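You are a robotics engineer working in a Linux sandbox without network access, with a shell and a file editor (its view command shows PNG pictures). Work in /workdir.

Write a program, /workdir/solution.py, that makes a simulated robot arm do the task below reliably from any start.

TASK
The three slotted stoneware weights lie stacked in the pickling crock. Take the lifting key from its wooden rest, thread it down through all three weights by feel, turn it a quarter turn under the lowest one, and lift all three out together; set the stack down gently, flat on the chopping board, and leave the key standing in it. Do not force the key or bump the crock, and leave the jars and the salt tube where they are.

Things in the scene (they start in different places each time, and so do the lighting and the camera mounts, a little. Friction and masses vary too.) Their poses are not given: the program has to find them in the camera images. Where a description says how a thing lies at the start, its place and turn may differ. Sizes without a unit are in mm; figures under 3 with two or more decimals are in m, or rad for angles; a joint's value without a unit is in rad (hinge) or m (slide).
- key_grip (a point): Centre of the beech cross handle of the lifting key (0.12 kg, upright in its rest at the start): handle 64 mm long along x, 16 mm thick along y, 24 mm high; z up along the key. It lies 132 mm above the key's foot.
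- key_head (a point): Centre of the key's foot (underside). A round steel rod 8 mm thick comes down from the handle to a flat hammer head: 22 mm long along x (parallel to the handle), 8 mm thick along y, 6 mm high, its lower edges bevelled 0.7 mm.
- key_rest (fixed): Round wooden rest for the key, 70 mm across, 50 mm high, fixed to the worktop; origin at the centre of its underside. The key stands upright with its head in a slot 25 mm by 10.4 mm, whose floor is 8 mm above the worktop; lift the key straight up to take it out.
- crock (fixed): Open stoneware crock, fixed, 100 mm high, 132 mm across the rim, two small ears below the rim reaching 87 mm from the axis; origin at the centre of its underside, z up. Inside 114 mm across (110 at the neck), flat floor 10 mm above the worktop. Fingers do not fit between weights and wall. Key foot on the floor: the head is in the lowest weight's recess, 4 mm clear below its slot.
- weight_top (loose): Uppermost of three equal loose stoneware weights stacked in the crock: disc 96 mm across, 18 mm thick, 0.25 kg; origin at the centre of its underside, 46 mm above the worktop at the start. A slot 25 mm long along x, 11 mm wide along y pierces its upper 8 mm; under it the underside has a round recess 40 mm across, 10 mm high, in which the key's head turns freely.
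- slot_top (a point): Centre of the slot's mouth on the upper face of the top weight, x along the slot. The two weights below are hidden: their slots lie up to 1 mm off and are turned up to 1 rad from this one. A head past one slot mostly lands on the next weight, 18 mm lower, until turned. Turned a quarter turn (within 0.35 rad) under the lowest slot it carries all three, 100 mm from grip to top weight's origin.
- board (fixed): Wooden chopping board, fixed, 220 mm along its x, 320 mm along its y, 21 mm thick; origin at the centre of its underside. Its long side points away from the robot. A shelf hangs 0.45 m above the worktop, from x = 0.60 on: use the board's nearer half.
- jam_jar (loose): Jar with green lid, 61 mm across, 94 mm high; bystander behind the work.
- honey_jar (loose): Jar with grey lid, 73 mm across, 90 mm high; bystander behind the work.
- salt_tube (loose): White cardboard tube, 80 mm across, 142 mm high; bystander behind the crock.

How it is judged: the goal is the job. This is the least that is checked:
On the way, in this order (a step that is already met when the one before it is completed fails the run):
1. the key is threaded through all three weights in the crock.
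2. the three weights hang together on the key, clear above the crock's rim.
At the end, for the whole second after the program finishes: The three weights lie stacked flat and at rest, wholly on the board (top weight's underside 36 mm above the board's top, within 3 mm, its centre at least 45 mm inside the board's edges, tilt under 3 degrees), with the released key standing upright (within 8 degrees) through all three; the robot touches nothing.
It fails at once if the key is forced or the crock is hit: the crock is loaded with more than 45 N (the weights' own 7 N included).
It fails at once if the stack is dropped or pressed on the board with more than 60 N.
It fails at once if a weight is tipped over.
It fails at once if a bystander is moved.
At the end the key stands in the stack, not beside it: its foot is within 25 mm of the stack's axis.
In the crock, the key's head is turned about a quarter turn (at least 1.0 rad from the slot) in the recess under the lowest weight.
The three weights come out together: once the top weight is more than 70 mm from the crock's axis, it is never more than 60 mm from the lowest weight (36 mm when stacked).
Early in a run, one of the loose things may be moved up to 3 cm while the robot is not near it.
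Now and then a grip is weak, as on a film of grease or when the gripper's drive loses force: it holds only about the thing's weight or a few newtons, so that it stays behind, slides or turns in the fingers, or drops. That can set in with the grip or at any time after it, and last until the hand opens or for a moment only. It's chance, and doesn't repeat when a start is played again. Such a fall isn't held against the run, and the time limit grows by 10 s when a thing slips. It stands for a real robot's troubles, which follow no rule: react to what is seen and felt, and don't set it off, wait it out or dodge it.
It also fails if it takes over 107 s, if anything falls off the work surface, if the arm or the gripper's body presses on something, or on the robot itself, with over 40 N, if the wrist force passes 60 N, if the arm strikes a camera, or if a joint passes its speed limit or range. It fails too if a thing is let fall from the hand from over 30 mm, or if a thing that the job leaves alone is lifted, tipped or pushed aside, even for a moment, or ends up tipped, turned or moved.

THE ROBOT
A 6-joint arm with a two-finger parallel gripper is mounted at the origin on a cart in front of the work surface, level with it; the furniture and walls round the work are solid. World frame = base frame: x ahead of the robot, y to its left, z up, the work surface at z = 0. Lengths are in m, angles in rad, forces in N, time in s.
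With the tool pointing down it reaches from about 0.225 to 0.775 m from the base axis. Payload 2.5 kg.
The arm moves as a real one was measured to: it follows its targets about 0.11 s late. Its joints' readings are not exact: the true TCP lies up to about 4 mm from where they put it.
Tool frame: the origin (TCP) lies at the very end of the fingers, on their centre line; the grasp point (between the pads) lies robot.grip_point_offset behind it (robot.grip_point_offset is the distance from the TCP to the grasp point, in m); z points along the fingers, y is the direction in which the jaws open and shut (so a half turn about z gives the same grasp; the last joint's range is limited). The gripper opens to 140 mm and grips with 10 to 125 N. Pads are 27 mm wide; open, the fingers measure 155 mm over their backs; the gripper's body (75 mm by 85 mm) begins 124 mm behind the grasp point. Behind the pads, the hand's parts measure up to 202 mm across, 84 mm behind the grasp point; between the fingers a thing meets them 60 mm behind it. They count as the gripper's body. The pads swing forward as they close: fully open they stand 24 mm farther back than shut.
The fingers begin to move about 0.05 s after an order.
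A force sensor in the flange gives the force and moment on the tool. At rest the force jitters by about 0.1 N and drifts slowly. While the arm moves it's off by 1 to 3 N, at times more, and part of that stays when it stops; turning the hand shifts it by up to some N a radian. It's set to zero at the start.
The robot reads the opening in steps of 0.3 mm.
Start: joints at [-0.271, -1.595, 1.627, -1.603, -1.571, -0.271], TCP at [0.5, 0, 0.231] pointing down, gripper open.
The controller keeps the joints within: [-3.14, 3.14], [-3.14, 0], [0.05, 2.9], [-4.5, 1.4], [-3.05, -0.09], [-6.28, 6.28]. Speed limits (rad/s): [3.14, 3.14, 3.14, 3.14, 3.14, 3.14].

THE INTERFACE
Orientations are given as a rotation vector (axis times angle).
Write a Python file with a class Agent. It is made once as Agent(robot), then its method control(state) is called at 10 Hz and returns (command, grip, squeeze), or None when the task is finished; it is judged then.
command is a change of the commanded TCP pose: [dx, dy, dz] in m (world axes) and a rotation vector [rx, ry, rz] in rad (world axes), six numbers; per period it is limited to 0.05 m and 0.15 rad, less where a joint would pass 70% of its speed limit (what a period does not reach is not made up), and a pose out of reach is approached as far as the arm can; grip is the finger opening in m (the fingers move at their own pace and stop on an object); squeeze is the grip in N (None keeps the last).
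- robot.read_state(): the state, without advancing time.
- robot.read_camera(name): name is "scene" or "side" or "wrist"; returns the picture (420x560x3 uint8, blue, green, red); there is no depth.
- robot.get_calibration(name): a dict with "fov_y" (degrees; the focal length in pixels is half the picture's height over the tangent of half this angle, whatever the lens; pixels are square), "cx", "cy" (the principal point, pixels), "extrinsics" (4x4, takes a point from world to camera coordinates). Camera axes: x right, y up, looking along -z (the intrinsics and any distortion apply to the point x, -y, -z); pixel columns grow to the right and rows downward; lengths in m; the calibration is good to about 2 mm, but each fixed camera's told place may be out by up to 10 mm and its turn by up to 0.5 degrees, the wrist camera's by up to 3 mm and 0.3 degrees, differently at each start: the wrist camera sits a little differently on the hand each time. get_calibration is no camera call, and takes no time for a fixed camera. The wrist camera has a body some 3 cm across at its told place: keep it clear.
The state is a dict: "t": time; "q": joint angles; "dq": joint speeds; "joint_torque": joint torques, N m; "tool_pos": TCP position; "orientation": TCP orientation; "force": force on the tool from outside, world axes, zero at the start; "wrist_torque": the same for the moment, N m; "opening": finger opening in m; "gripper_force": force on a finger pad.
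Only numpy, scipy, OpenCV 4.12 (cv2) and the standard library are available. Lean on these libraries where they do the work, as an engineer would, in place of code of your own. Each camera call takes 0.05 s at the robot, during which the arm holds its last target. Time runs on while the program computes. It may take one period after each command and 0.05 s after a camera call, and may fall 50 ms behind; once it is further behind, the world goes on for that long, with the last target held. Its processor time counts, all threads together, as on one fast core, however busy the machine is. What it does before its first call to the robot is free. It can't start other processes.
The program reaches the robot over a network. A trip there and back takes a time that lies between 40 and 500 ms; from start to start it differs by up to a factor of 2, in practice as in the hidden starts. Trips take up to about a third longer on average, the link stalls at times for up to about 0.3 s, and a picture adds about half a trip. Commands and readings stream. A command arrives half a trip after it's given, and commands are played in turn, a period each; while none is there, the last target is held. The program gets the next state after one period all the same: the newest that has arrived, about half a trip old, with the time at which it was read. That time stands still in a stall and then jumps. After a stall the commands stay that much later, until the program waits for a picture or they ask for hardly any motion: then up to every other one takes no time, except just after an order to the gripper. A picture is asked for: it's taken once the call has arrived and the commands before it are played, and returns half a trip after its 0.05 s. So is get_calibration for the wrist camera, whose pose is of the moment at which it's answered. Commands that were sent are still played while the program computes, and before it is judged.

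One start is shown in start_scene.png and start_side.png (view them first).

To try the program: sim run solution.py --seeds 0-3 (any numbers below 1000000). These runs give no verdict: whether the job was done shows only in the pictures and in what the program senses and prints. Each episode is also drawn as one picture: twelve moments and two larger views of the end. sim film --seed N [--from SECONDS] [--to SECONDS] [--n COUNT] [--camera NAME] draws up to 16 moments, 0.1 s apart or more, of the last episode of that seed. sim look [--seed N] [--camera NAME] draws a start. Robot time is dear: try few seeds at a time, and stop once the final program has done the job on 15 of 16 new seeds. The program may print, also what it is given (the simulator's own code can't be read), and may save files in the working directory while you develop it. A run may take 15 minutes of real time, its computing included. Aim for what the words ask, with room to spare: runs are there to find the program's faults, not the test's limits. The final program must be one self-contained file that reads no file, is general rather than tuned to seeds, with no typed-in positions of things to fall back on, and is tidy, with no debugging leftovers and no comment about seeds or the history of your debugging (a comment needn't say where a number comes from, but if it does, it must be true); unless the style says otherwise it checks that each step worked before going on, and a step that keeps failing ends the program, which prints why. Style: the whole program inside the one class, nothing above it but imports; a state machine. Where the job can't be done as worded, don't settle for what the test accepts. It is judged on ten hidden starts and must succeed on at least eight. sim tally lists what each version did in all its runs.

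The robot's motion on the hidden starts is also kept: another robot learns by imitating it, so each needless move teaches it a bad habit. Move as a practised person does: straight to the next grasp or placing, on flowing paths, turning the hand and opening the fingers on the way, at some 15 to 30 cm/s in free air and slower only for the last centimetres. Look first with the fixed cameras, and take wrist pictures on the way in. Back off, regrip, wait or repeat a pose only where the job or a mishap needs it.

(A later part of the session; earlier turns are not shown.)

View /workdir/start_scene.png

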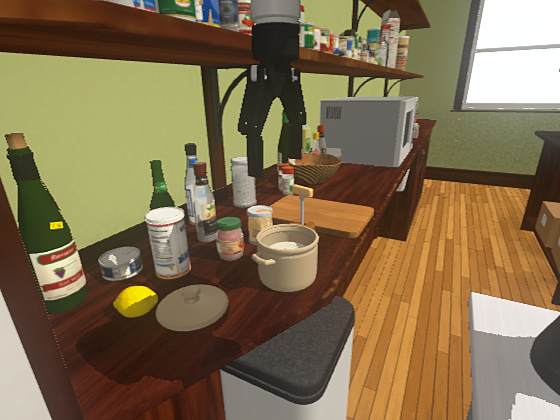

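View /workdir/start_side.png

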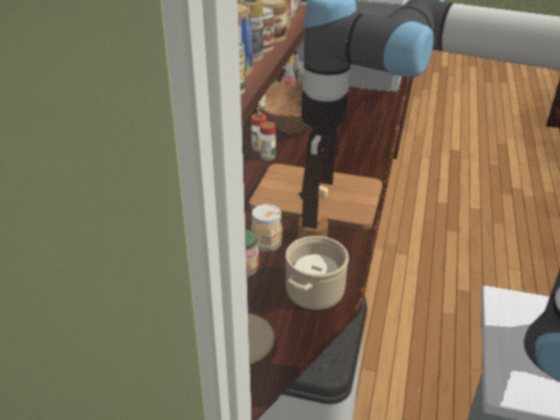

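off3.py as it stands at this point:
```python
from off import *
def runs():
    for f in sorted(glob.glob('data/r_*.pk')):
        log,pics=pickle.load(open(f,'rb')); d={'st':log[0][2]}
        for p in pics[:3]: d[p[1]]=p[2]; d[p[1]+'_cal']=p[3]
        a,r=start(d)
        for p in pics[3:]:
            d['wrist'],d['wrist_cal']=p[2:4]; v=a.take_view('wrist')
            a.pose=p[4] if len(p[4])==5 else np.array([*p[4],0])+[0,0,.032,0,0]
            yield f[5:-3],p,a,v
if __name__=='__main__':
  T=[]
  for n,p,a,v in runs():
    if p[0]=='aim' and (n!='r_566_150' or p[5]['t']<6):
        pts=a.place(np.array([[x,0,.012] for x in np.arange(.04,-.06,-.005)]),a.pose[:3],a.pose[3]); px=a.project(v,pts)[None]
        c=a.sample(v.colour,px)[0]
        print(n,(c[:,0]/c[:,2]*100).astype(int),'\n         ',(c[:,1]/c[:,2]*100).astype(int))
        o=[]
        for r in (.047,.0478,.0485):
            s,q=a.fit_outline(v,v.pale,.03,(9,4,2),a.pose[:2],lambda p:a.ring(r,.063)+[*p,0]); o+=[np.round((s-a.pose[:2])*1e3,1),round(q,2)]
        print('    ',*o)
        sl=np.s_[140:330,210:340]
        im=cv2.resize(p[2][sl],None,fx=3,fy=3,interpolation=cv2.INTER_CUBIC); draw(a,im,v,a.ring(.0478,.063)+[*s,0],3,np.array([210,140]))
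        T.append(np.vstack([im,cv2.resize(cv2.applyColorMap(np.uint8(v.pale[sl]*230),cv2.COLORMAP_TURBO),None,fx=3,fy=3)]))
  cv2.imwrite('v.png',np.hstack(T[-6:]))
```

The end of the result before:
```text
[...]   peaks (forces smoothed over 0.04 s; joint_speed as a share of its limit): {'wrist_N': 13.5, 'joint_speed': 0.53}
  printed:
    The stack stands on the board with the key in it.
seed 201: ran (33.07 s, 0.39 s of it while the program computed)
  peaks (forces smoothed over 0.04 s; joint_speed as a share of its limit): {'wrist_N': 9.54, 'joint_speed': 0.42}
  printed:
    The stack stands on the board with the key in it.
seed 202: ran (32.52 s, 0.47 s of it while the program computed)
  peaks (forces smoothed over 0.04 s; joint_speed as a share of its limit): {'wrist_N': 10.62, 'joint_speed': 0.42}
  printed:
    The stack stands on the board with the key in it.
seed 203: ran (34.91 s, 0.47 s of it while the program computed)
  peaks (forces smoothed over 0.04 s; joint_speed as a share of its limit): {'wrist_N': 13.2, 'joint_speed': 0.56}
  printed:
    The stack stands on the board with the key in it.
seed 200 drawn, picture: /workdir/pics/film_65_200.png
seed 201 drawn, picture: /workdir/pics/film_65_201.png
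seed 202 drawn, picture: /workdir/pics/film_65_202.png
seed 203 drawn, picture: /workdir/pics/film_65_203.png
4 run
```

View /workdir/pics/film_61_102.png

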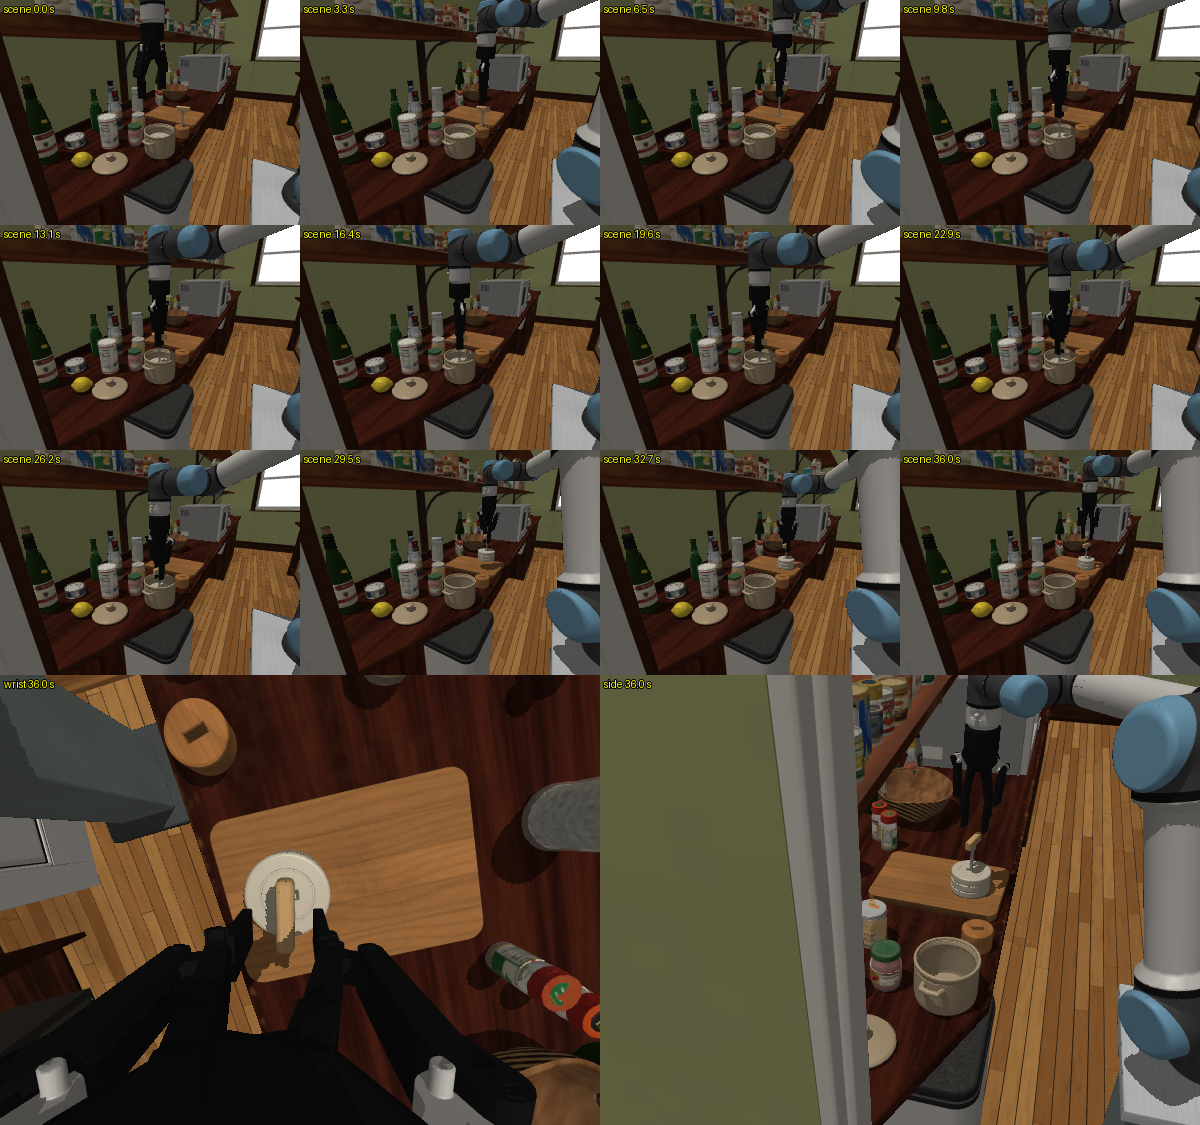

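```bash
cd /workdir && sim run solution.py --seeds 204-209
```

```text
seed 204: ran (34.32 s, 0.47 s of it while the program computed)
  peaks (forces smoothed over 0.04 s; joint_speed as a share of its limit): {'wrist_N': 10.67, 'joint_speed': 0.42}
  printed:
    The stack stands on the board with the key in it.
seed 205: ran (35.51 s, 0.47 s of it while the program computed)
  peaks (forces smoothed over 0.04 s; joint_speed as a share of its limit): {'wrist_N': 13.01, 'joint_speed': 0.5}
  printed:
    The stack stands on the board with the key in it.
seed 206: ran (35.81 s, 0.44 s of it while the program computed)
  peaks (forces smoothed over 0.04 s; joint_speed as a share of its limit): {'wrist_N': 12.82, 'joint_speed': 0.42}
  printed:
    The stack stands on the board with the key in it.
seed 207: ran (33.31 s, 0.43 s of it while the program computed)
  peaks (forces smoothed over 0.04 s; joint_speed as a share of its limit): {'wrist_N': 9.56, 'joint_speed': 0.42}
  printed:
    Taking the key afresh.
    The stack stands on the board with the key in it.
seed 208: ran (36.64 s, 0.34 s of it while the program computed)
  peaks (forces smoothed over 0.04 s; joint_speed as a share of its limit): {'wrist_N': 10.76, 'joint_speed': 0.43}
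  printed:
    Taking the key afresh.
    The stack stands on the board with the key in it.
seed 209: ran (40.85 s, 0.38 s of it while the program computed)
  peaks (forces smoothed over 0.04 s; joint_speed as a share of its limit): {'wrist_N': 11.36, 'joint_speed': 0.44}
  printed:
    Taking the key afresh.
    The stack stands on the board with the key in it.
seed 204 drawn, picture: /workdir/pics/film_71_204.png
seed 205 drawn, picture: /workdir/pics/film_71_205.png
seed 206 drawn, picture: /workdir/pics/film_71_206.png
seed 207 drawn, picture: /workdir/pics/film_71_207.png
seed 208 drawn, picture: /workdir/pics/film_71_208.png
seed 209 drawn, picture: /workdir/pics/film_71_209.png
6 run
```

```bash
cd /workdir && sim run solution.py --seeds 210-215
```

```text
seed 210: ran (52.98 s, 0.42 s of it while the program computed)
  peaks (forces smoothed over 0.04 s; joint_speed as a share of its limit): {'wrist_N': 10.82, 'joint_speed': 0.42}
  printed:
    The stack stands on the board with the key in it.
seed 211: ran (33.22 s, 0.42 s of it while the program computed)
  peaks (forces smoothed over 0.04 s; joint_speed as a share of its limit): {'wrist_N': 10.67, 'joint_speed': 0.42}
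  printed:
    The stack stands on the board with the key in it.
seed 212: ran (32.34 s, 0.5 s of it while the program computed)
  peaks (forces smoothed over 0.04 s; joint_speed as a share of its limit): {'wrist_N': 10.95, 'joint_speed': 0.46}
  printed:
    The stack stands on the board with the key in it.
seed 213: ran (32.97 s, 0.43 s of it while the program computed)
  peaks (forces smoothed over 0.04 s; joint_speed as a share of its limit): {'wrist_N': 9.83, 'joint_speed': 0.54}
  printed:
    The stack stands on the board with the key in it.
seed 214: ran (32.49 s, 0.38 s of it while the program computed)
  peaks (forces smoothed over 0.04 s; joint_speed as a share of its limit): {'wrist_N': 11.6, 'joint_speed': 0.42}
  printed:
    The stack stands on the board with the key in it.
seed 215: ran (32.41 s, 0.38 s of it while the program computed)
  peaks (forces smoothed over 0.04 s; joint_speed as a share of its limit): {'wrist_N': 9.54, 'joint_speed': 0.42}
  printed:
    The stack stands on the board with the key in it.
seed 210 drawn, picture: /workdir/pics/film_77_210.png
seed 211 drawn, picture: /workdir/pics/film_77_211.png
seed 212 drawn, picture: /workdir/pics/film_77_212.png
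seed 213 drawn, picture: /workdir/pics/film_77_213.png
seed 214 drawn, picture: /workdir/pics/film_77_214.png
seed 215 drawn, picture: /workdir/pics/film_77_215.png
6 run
```

```bash
cd /workdir && python3 - <<'E'
import cv2,glob,numpy as np
W=[];S=[]
for s in range(200,216):
    im=cv2.imread(glob.glob(f'pics/film_*_{s}.png')[0])
    w=cv2.resize(im[675:,:600],(400,300),interpolation=cv2.INTER_AREA); sd=im[740:1060,820:1080]
    sd=cv2.resize(sd,(325,400))
    for x in (w,sd): cv2.putText(x,str(s),(5,35),0,0.7,(0,255,255),2)
    W.append(w);S.append(sd)
g=lambda L:np.vstack([np.hstack(L[i:i+4]) for i in range(0,16,4)])
cv2.imwrite('endw.png',g(W));cv2.imwrite('ends.png',g(S))
E
sim film --seed 210 --from 6 --to 44 --n 16 --camera wrist
```

View /workdir/endw.png

View /workdir/ends.png

```text
picture: /workdir/pics/part_1_210.png
```

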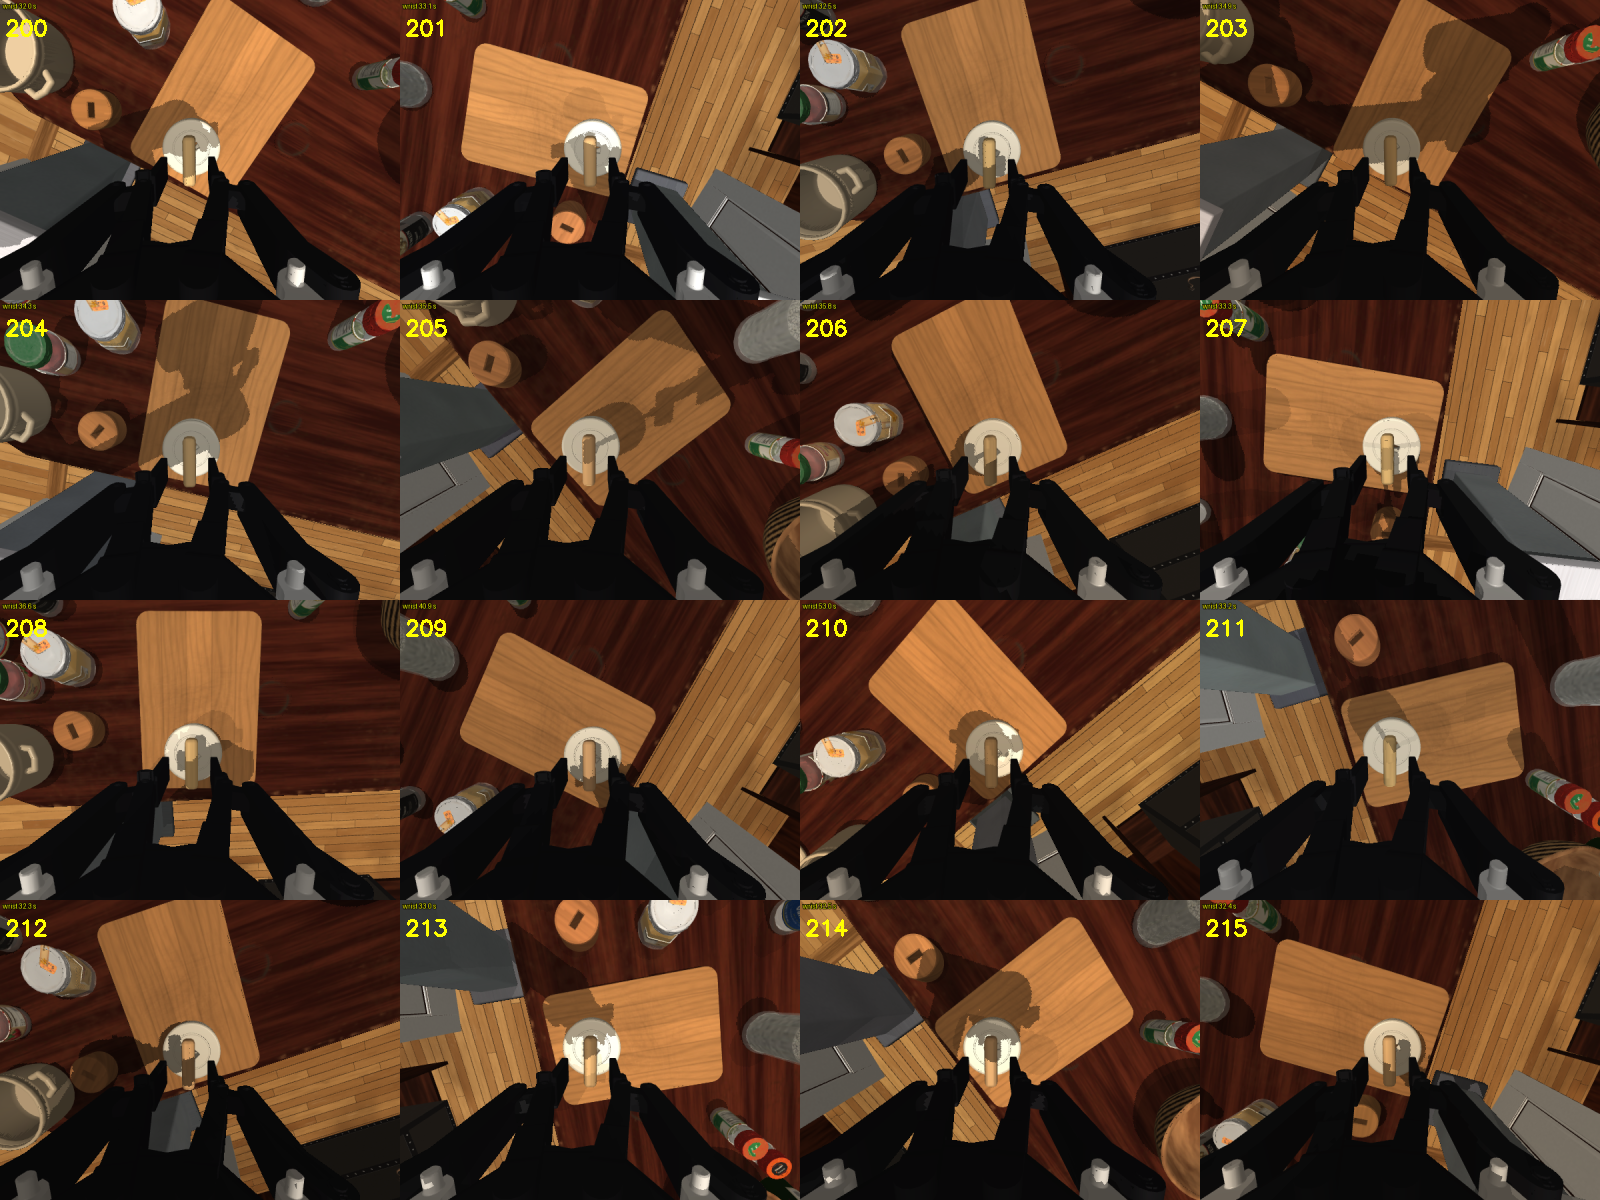

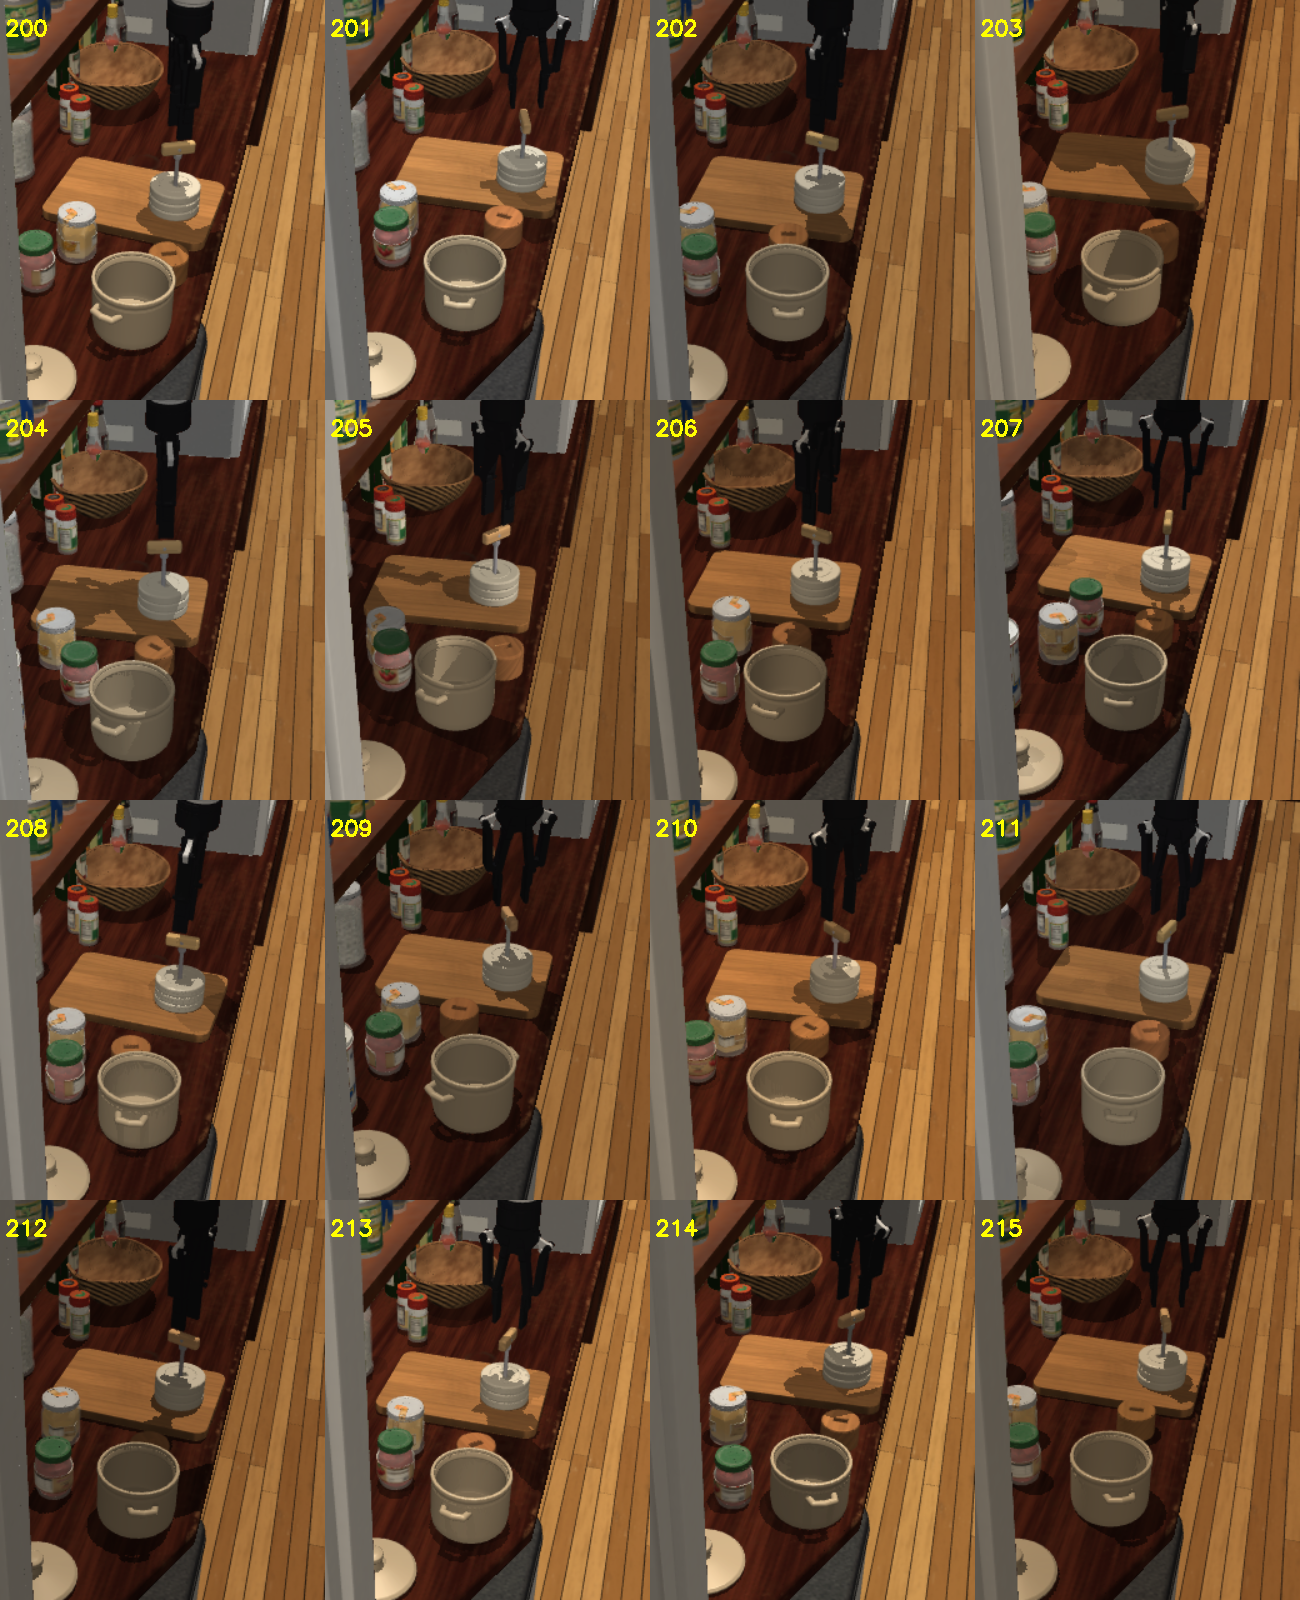

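View /workdir/pics/part_1_210.png

```bash
cd /workdir && sim tally | tail -40
```

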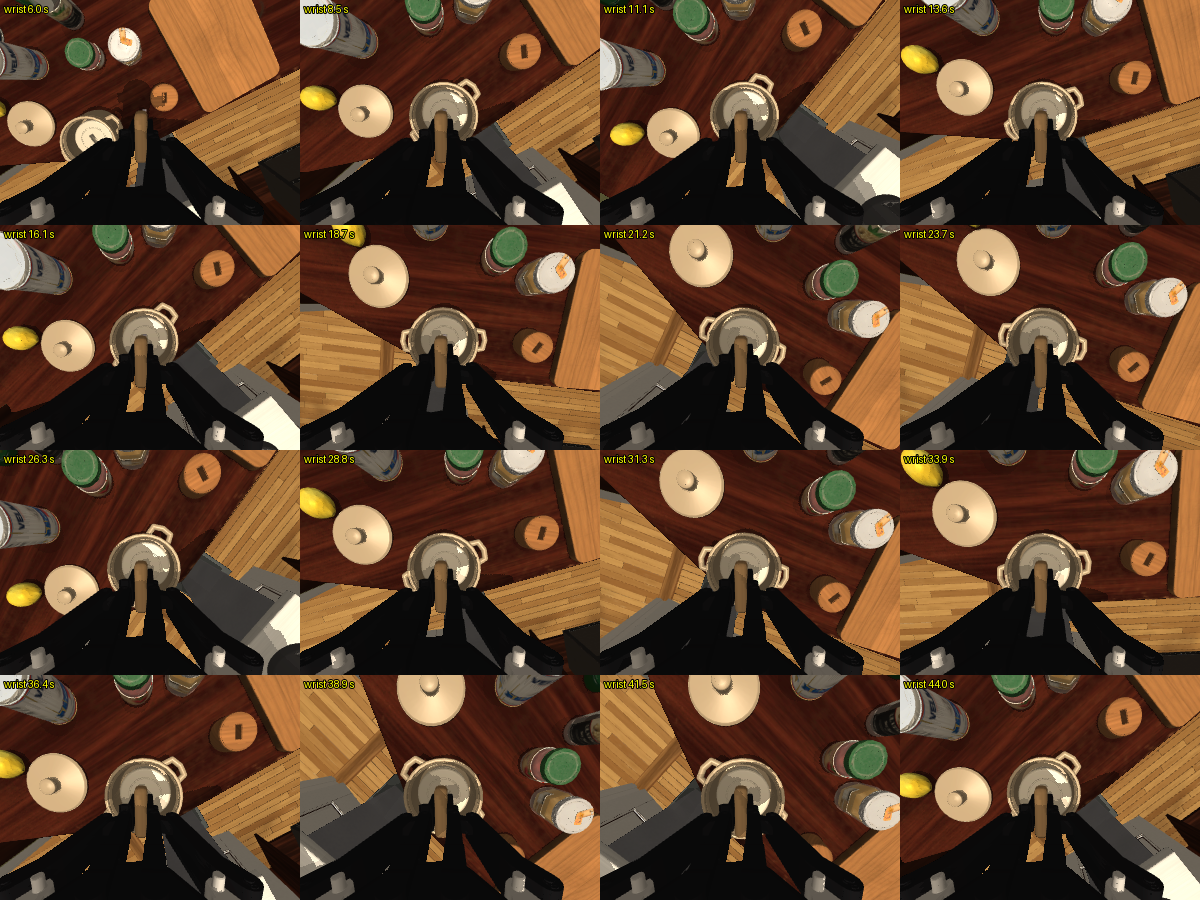

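```text
versions 1-5: 33 runs
version 6, dev.py: 6 runs, on seeds 3,6,8-11; peak wrist force 21 N, highest fall 9 mm, largest shift of a thing to be left alone 360 mm
version 7, dev.py: 8 runs, on seeds 12-19; peak wrist force 24 N, highest fall 1 mm, largest shift of a thing to be left alone 375 mm
version 8, dev.py: 1 runs, on seeds 13; peak wrist force 11 N, highest fall 1 mm, largest shift of a thing to be left alone 310 mm
version 9, f1.py: 2 runs, on seeds 20-21; peak wrist force 12 N, highest fall 1 mm, largest shift of a thing to be left alone 378 mm
version 10, f2.py: 1 runs, on seeds 22; peak wrist force 10 N, highest fall 13 mm, largest shift of a thing to be left alone 360 mm
version 11, f3.py: 1 runs, on seeds 23; peak wrist force 10 N, highest fall 83 mm, largest shift of a thing to be left alone 353 mm
version 12, f1.py: 2 runs, on seeds 13,20; peak wrist force 31 N, highest fall 1 mm, largest shift of a thing to be left alone 311 mm
version 13, f2.py: 1 runs, on seeds 22; peak wrist force 11 N, highest fall 1 mm, largest shift of a thing to be left alone 359 mm
version 14, f3.py: 1 runs, on seeds 23; peak wrist force 11 N, highest fall 73 mm, largest shift of a thing to be left alone 304 mm
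version 15, f4.py: 1 runs, on seeds 24; peak wrist force 11 N, highest fall 1 mm, largest shift of a thing to be left alone 307 mm
version 16, dev.py: 4 runs, on seeds 100-103; peak wrist force 13 N, highest fall 1 mm, largest shift of a thing to be left alone 363 mm
version 17, solution.py as it stands: 16 runs, on seeds 200-215; peak wrist force 14 N, highest fall 1 mm, largest shift of a thing to be left alone 375 mm
```

```bash
cd /workdir && python3 - <<'E'
import pickle,glob,os,numpy as np,cv2,time
fs=sorted(glob.glob('data/r_*.pk'),key=os.path.getmtime)[-18:]
for f in fs:
    log,pics=pickle.load(open(f,'rb'))
    a=[l for l in log if l[0]=='lock']; b=[l for l in log if l[0]=='release']
    if a and b:
        d=b[0][1][:3]-a[0][1][:3]; print(f,time.strftime('%H:%M:%S',time.localtime(os.path.getmtime(f))),'stack travel %.0f mm'%(np.linalg.norm(d)*1e3))
T=[]
for s in range(200,216):
    im=cv2.imread(glob.glob(f'pics/film_*_{s}.png')[0])
    a=im[75:195,20:240]; b=im[450+75:450+195,920:1140]
    t=np.hstack([a,b,np.clip(cv2.absdiff(a,b).astype(int)*4,0,255).astype(np.uint8)]); cv2.putText(t,str(s),(2,14),0,.5,(0,255,255),1); T.append(t)
cv2.imwrite('diff.png',cv2.resize(np.vstack([np.hstack(T[i:i+2]) for i in range(0,16,2)]),None,fx=1.4,fy=1.4))
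E
```

View /workdir/diff.png

```text
data/r_560_230.pk 07:49:03 stack travel 374 mm
data/r_528_195.pk 07:49:05 stack travel 337 mm
data/r_537_167.pk 07:49:06 stack travel 358 mm
data/r_460_174.pk 07:49:36 stack travel 299 mm
data/r_451_171.pk 07:49:39 stack travel 322 mm
data/r_533_219.pk 07:49:48 stack travel 375 mm
data/r_529_201.pk 07:49:49 stack travel 338 mm
data/r_474_147.pk 07:52:36 stack travel 310 mm
data/r_566_160.pk 07:53:26 stack travel 377 mm
data/r_474_148.pk 07:57:38 stack travel 307 mm
data/r_538_167.pk 07:57:43 stack travel 306 mm
data/r_508_214.pk 07:58:33 stack travel 360 mm
data/r_498_183.pk 08:01:08 stack travel 307 mm
data/r_524_169.pk 08:03:14 stack travel 321 mm
data/r_491_201.pk 08:03:14 stack travel 305 mm
data/r_478_196.pk 08:03:15 stack travel 347 mm
data/r_455_202.pk 08:03:18 stack travel 363 mm
```

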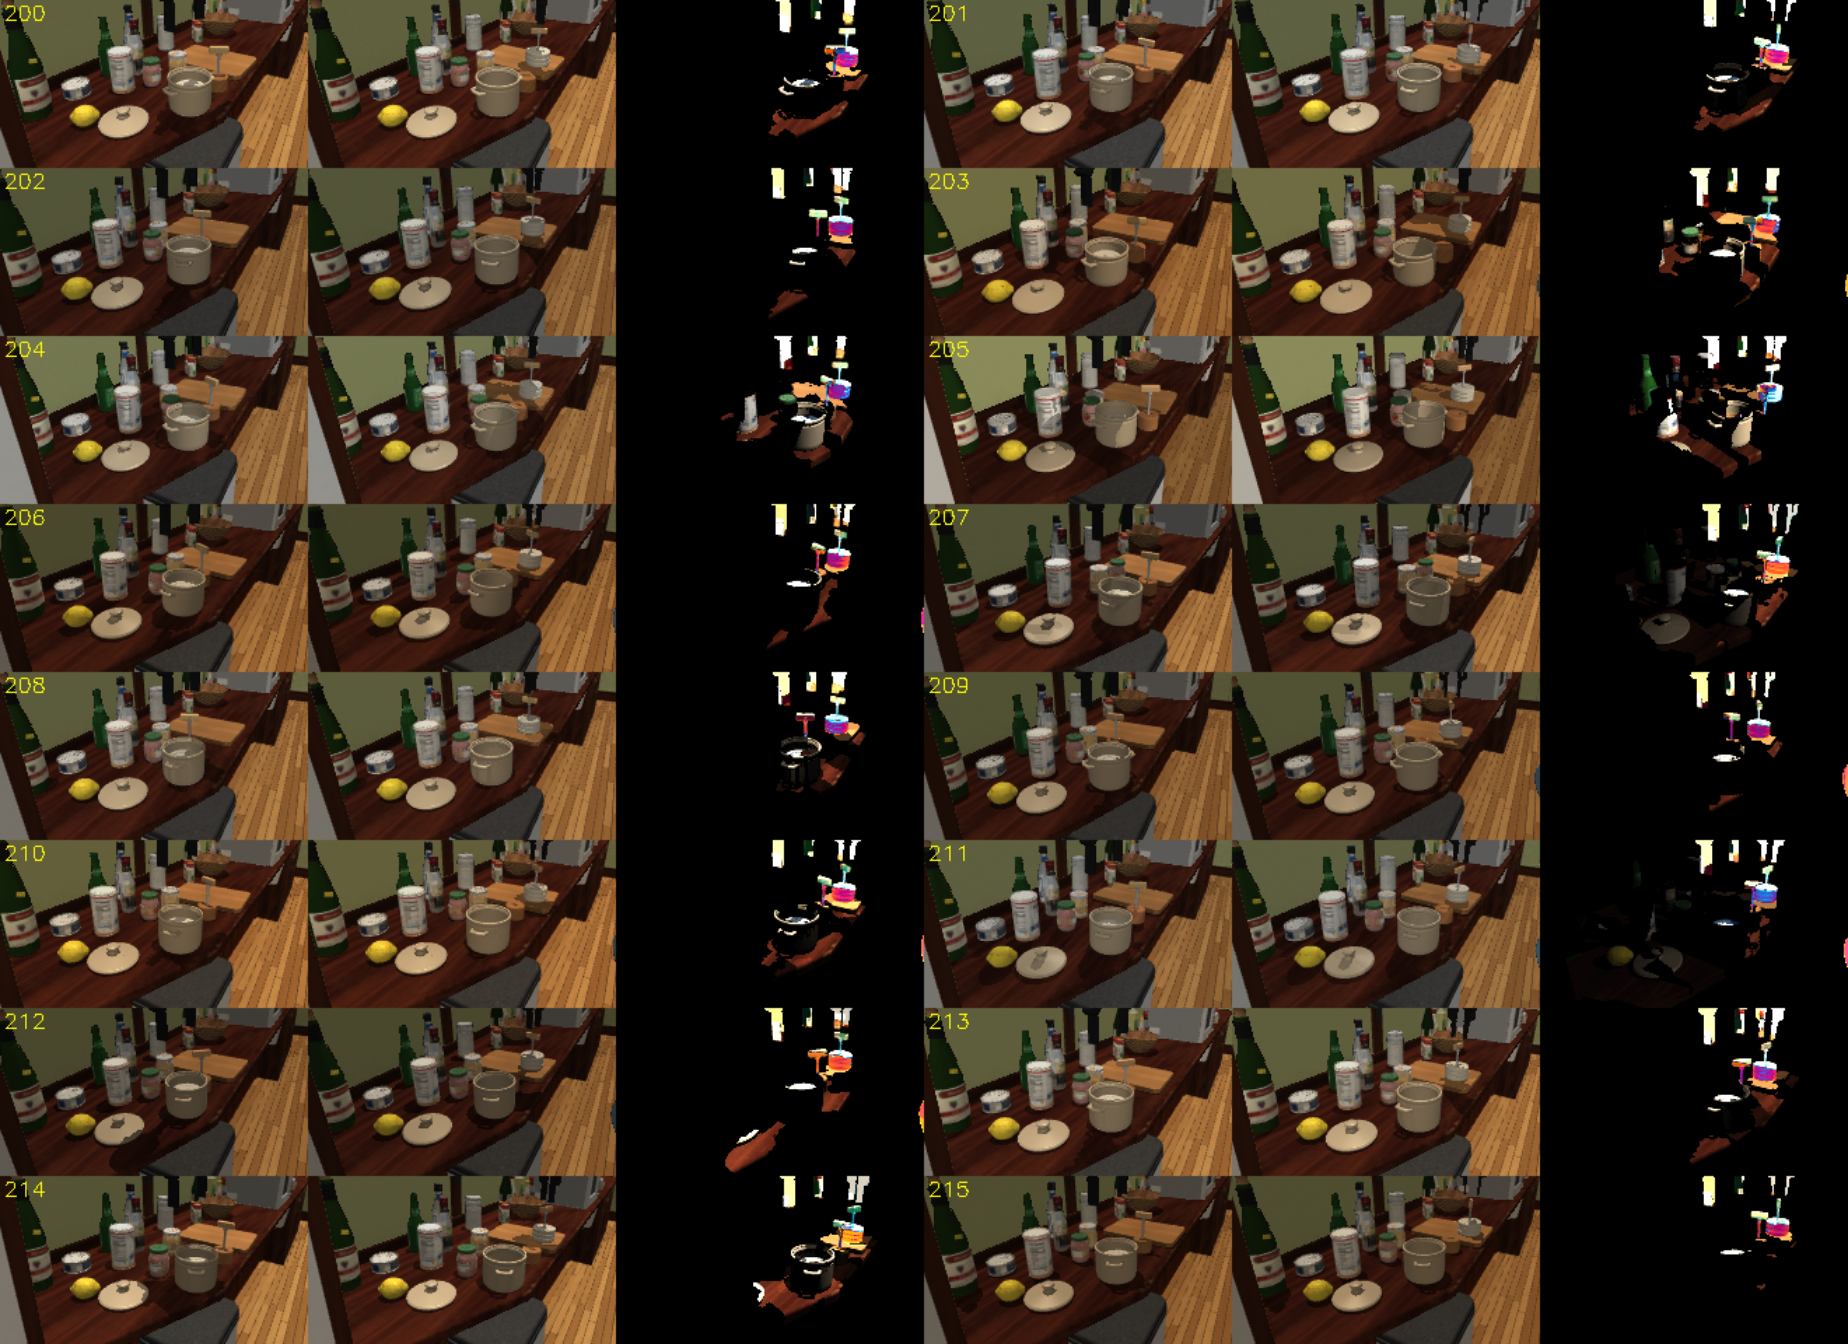

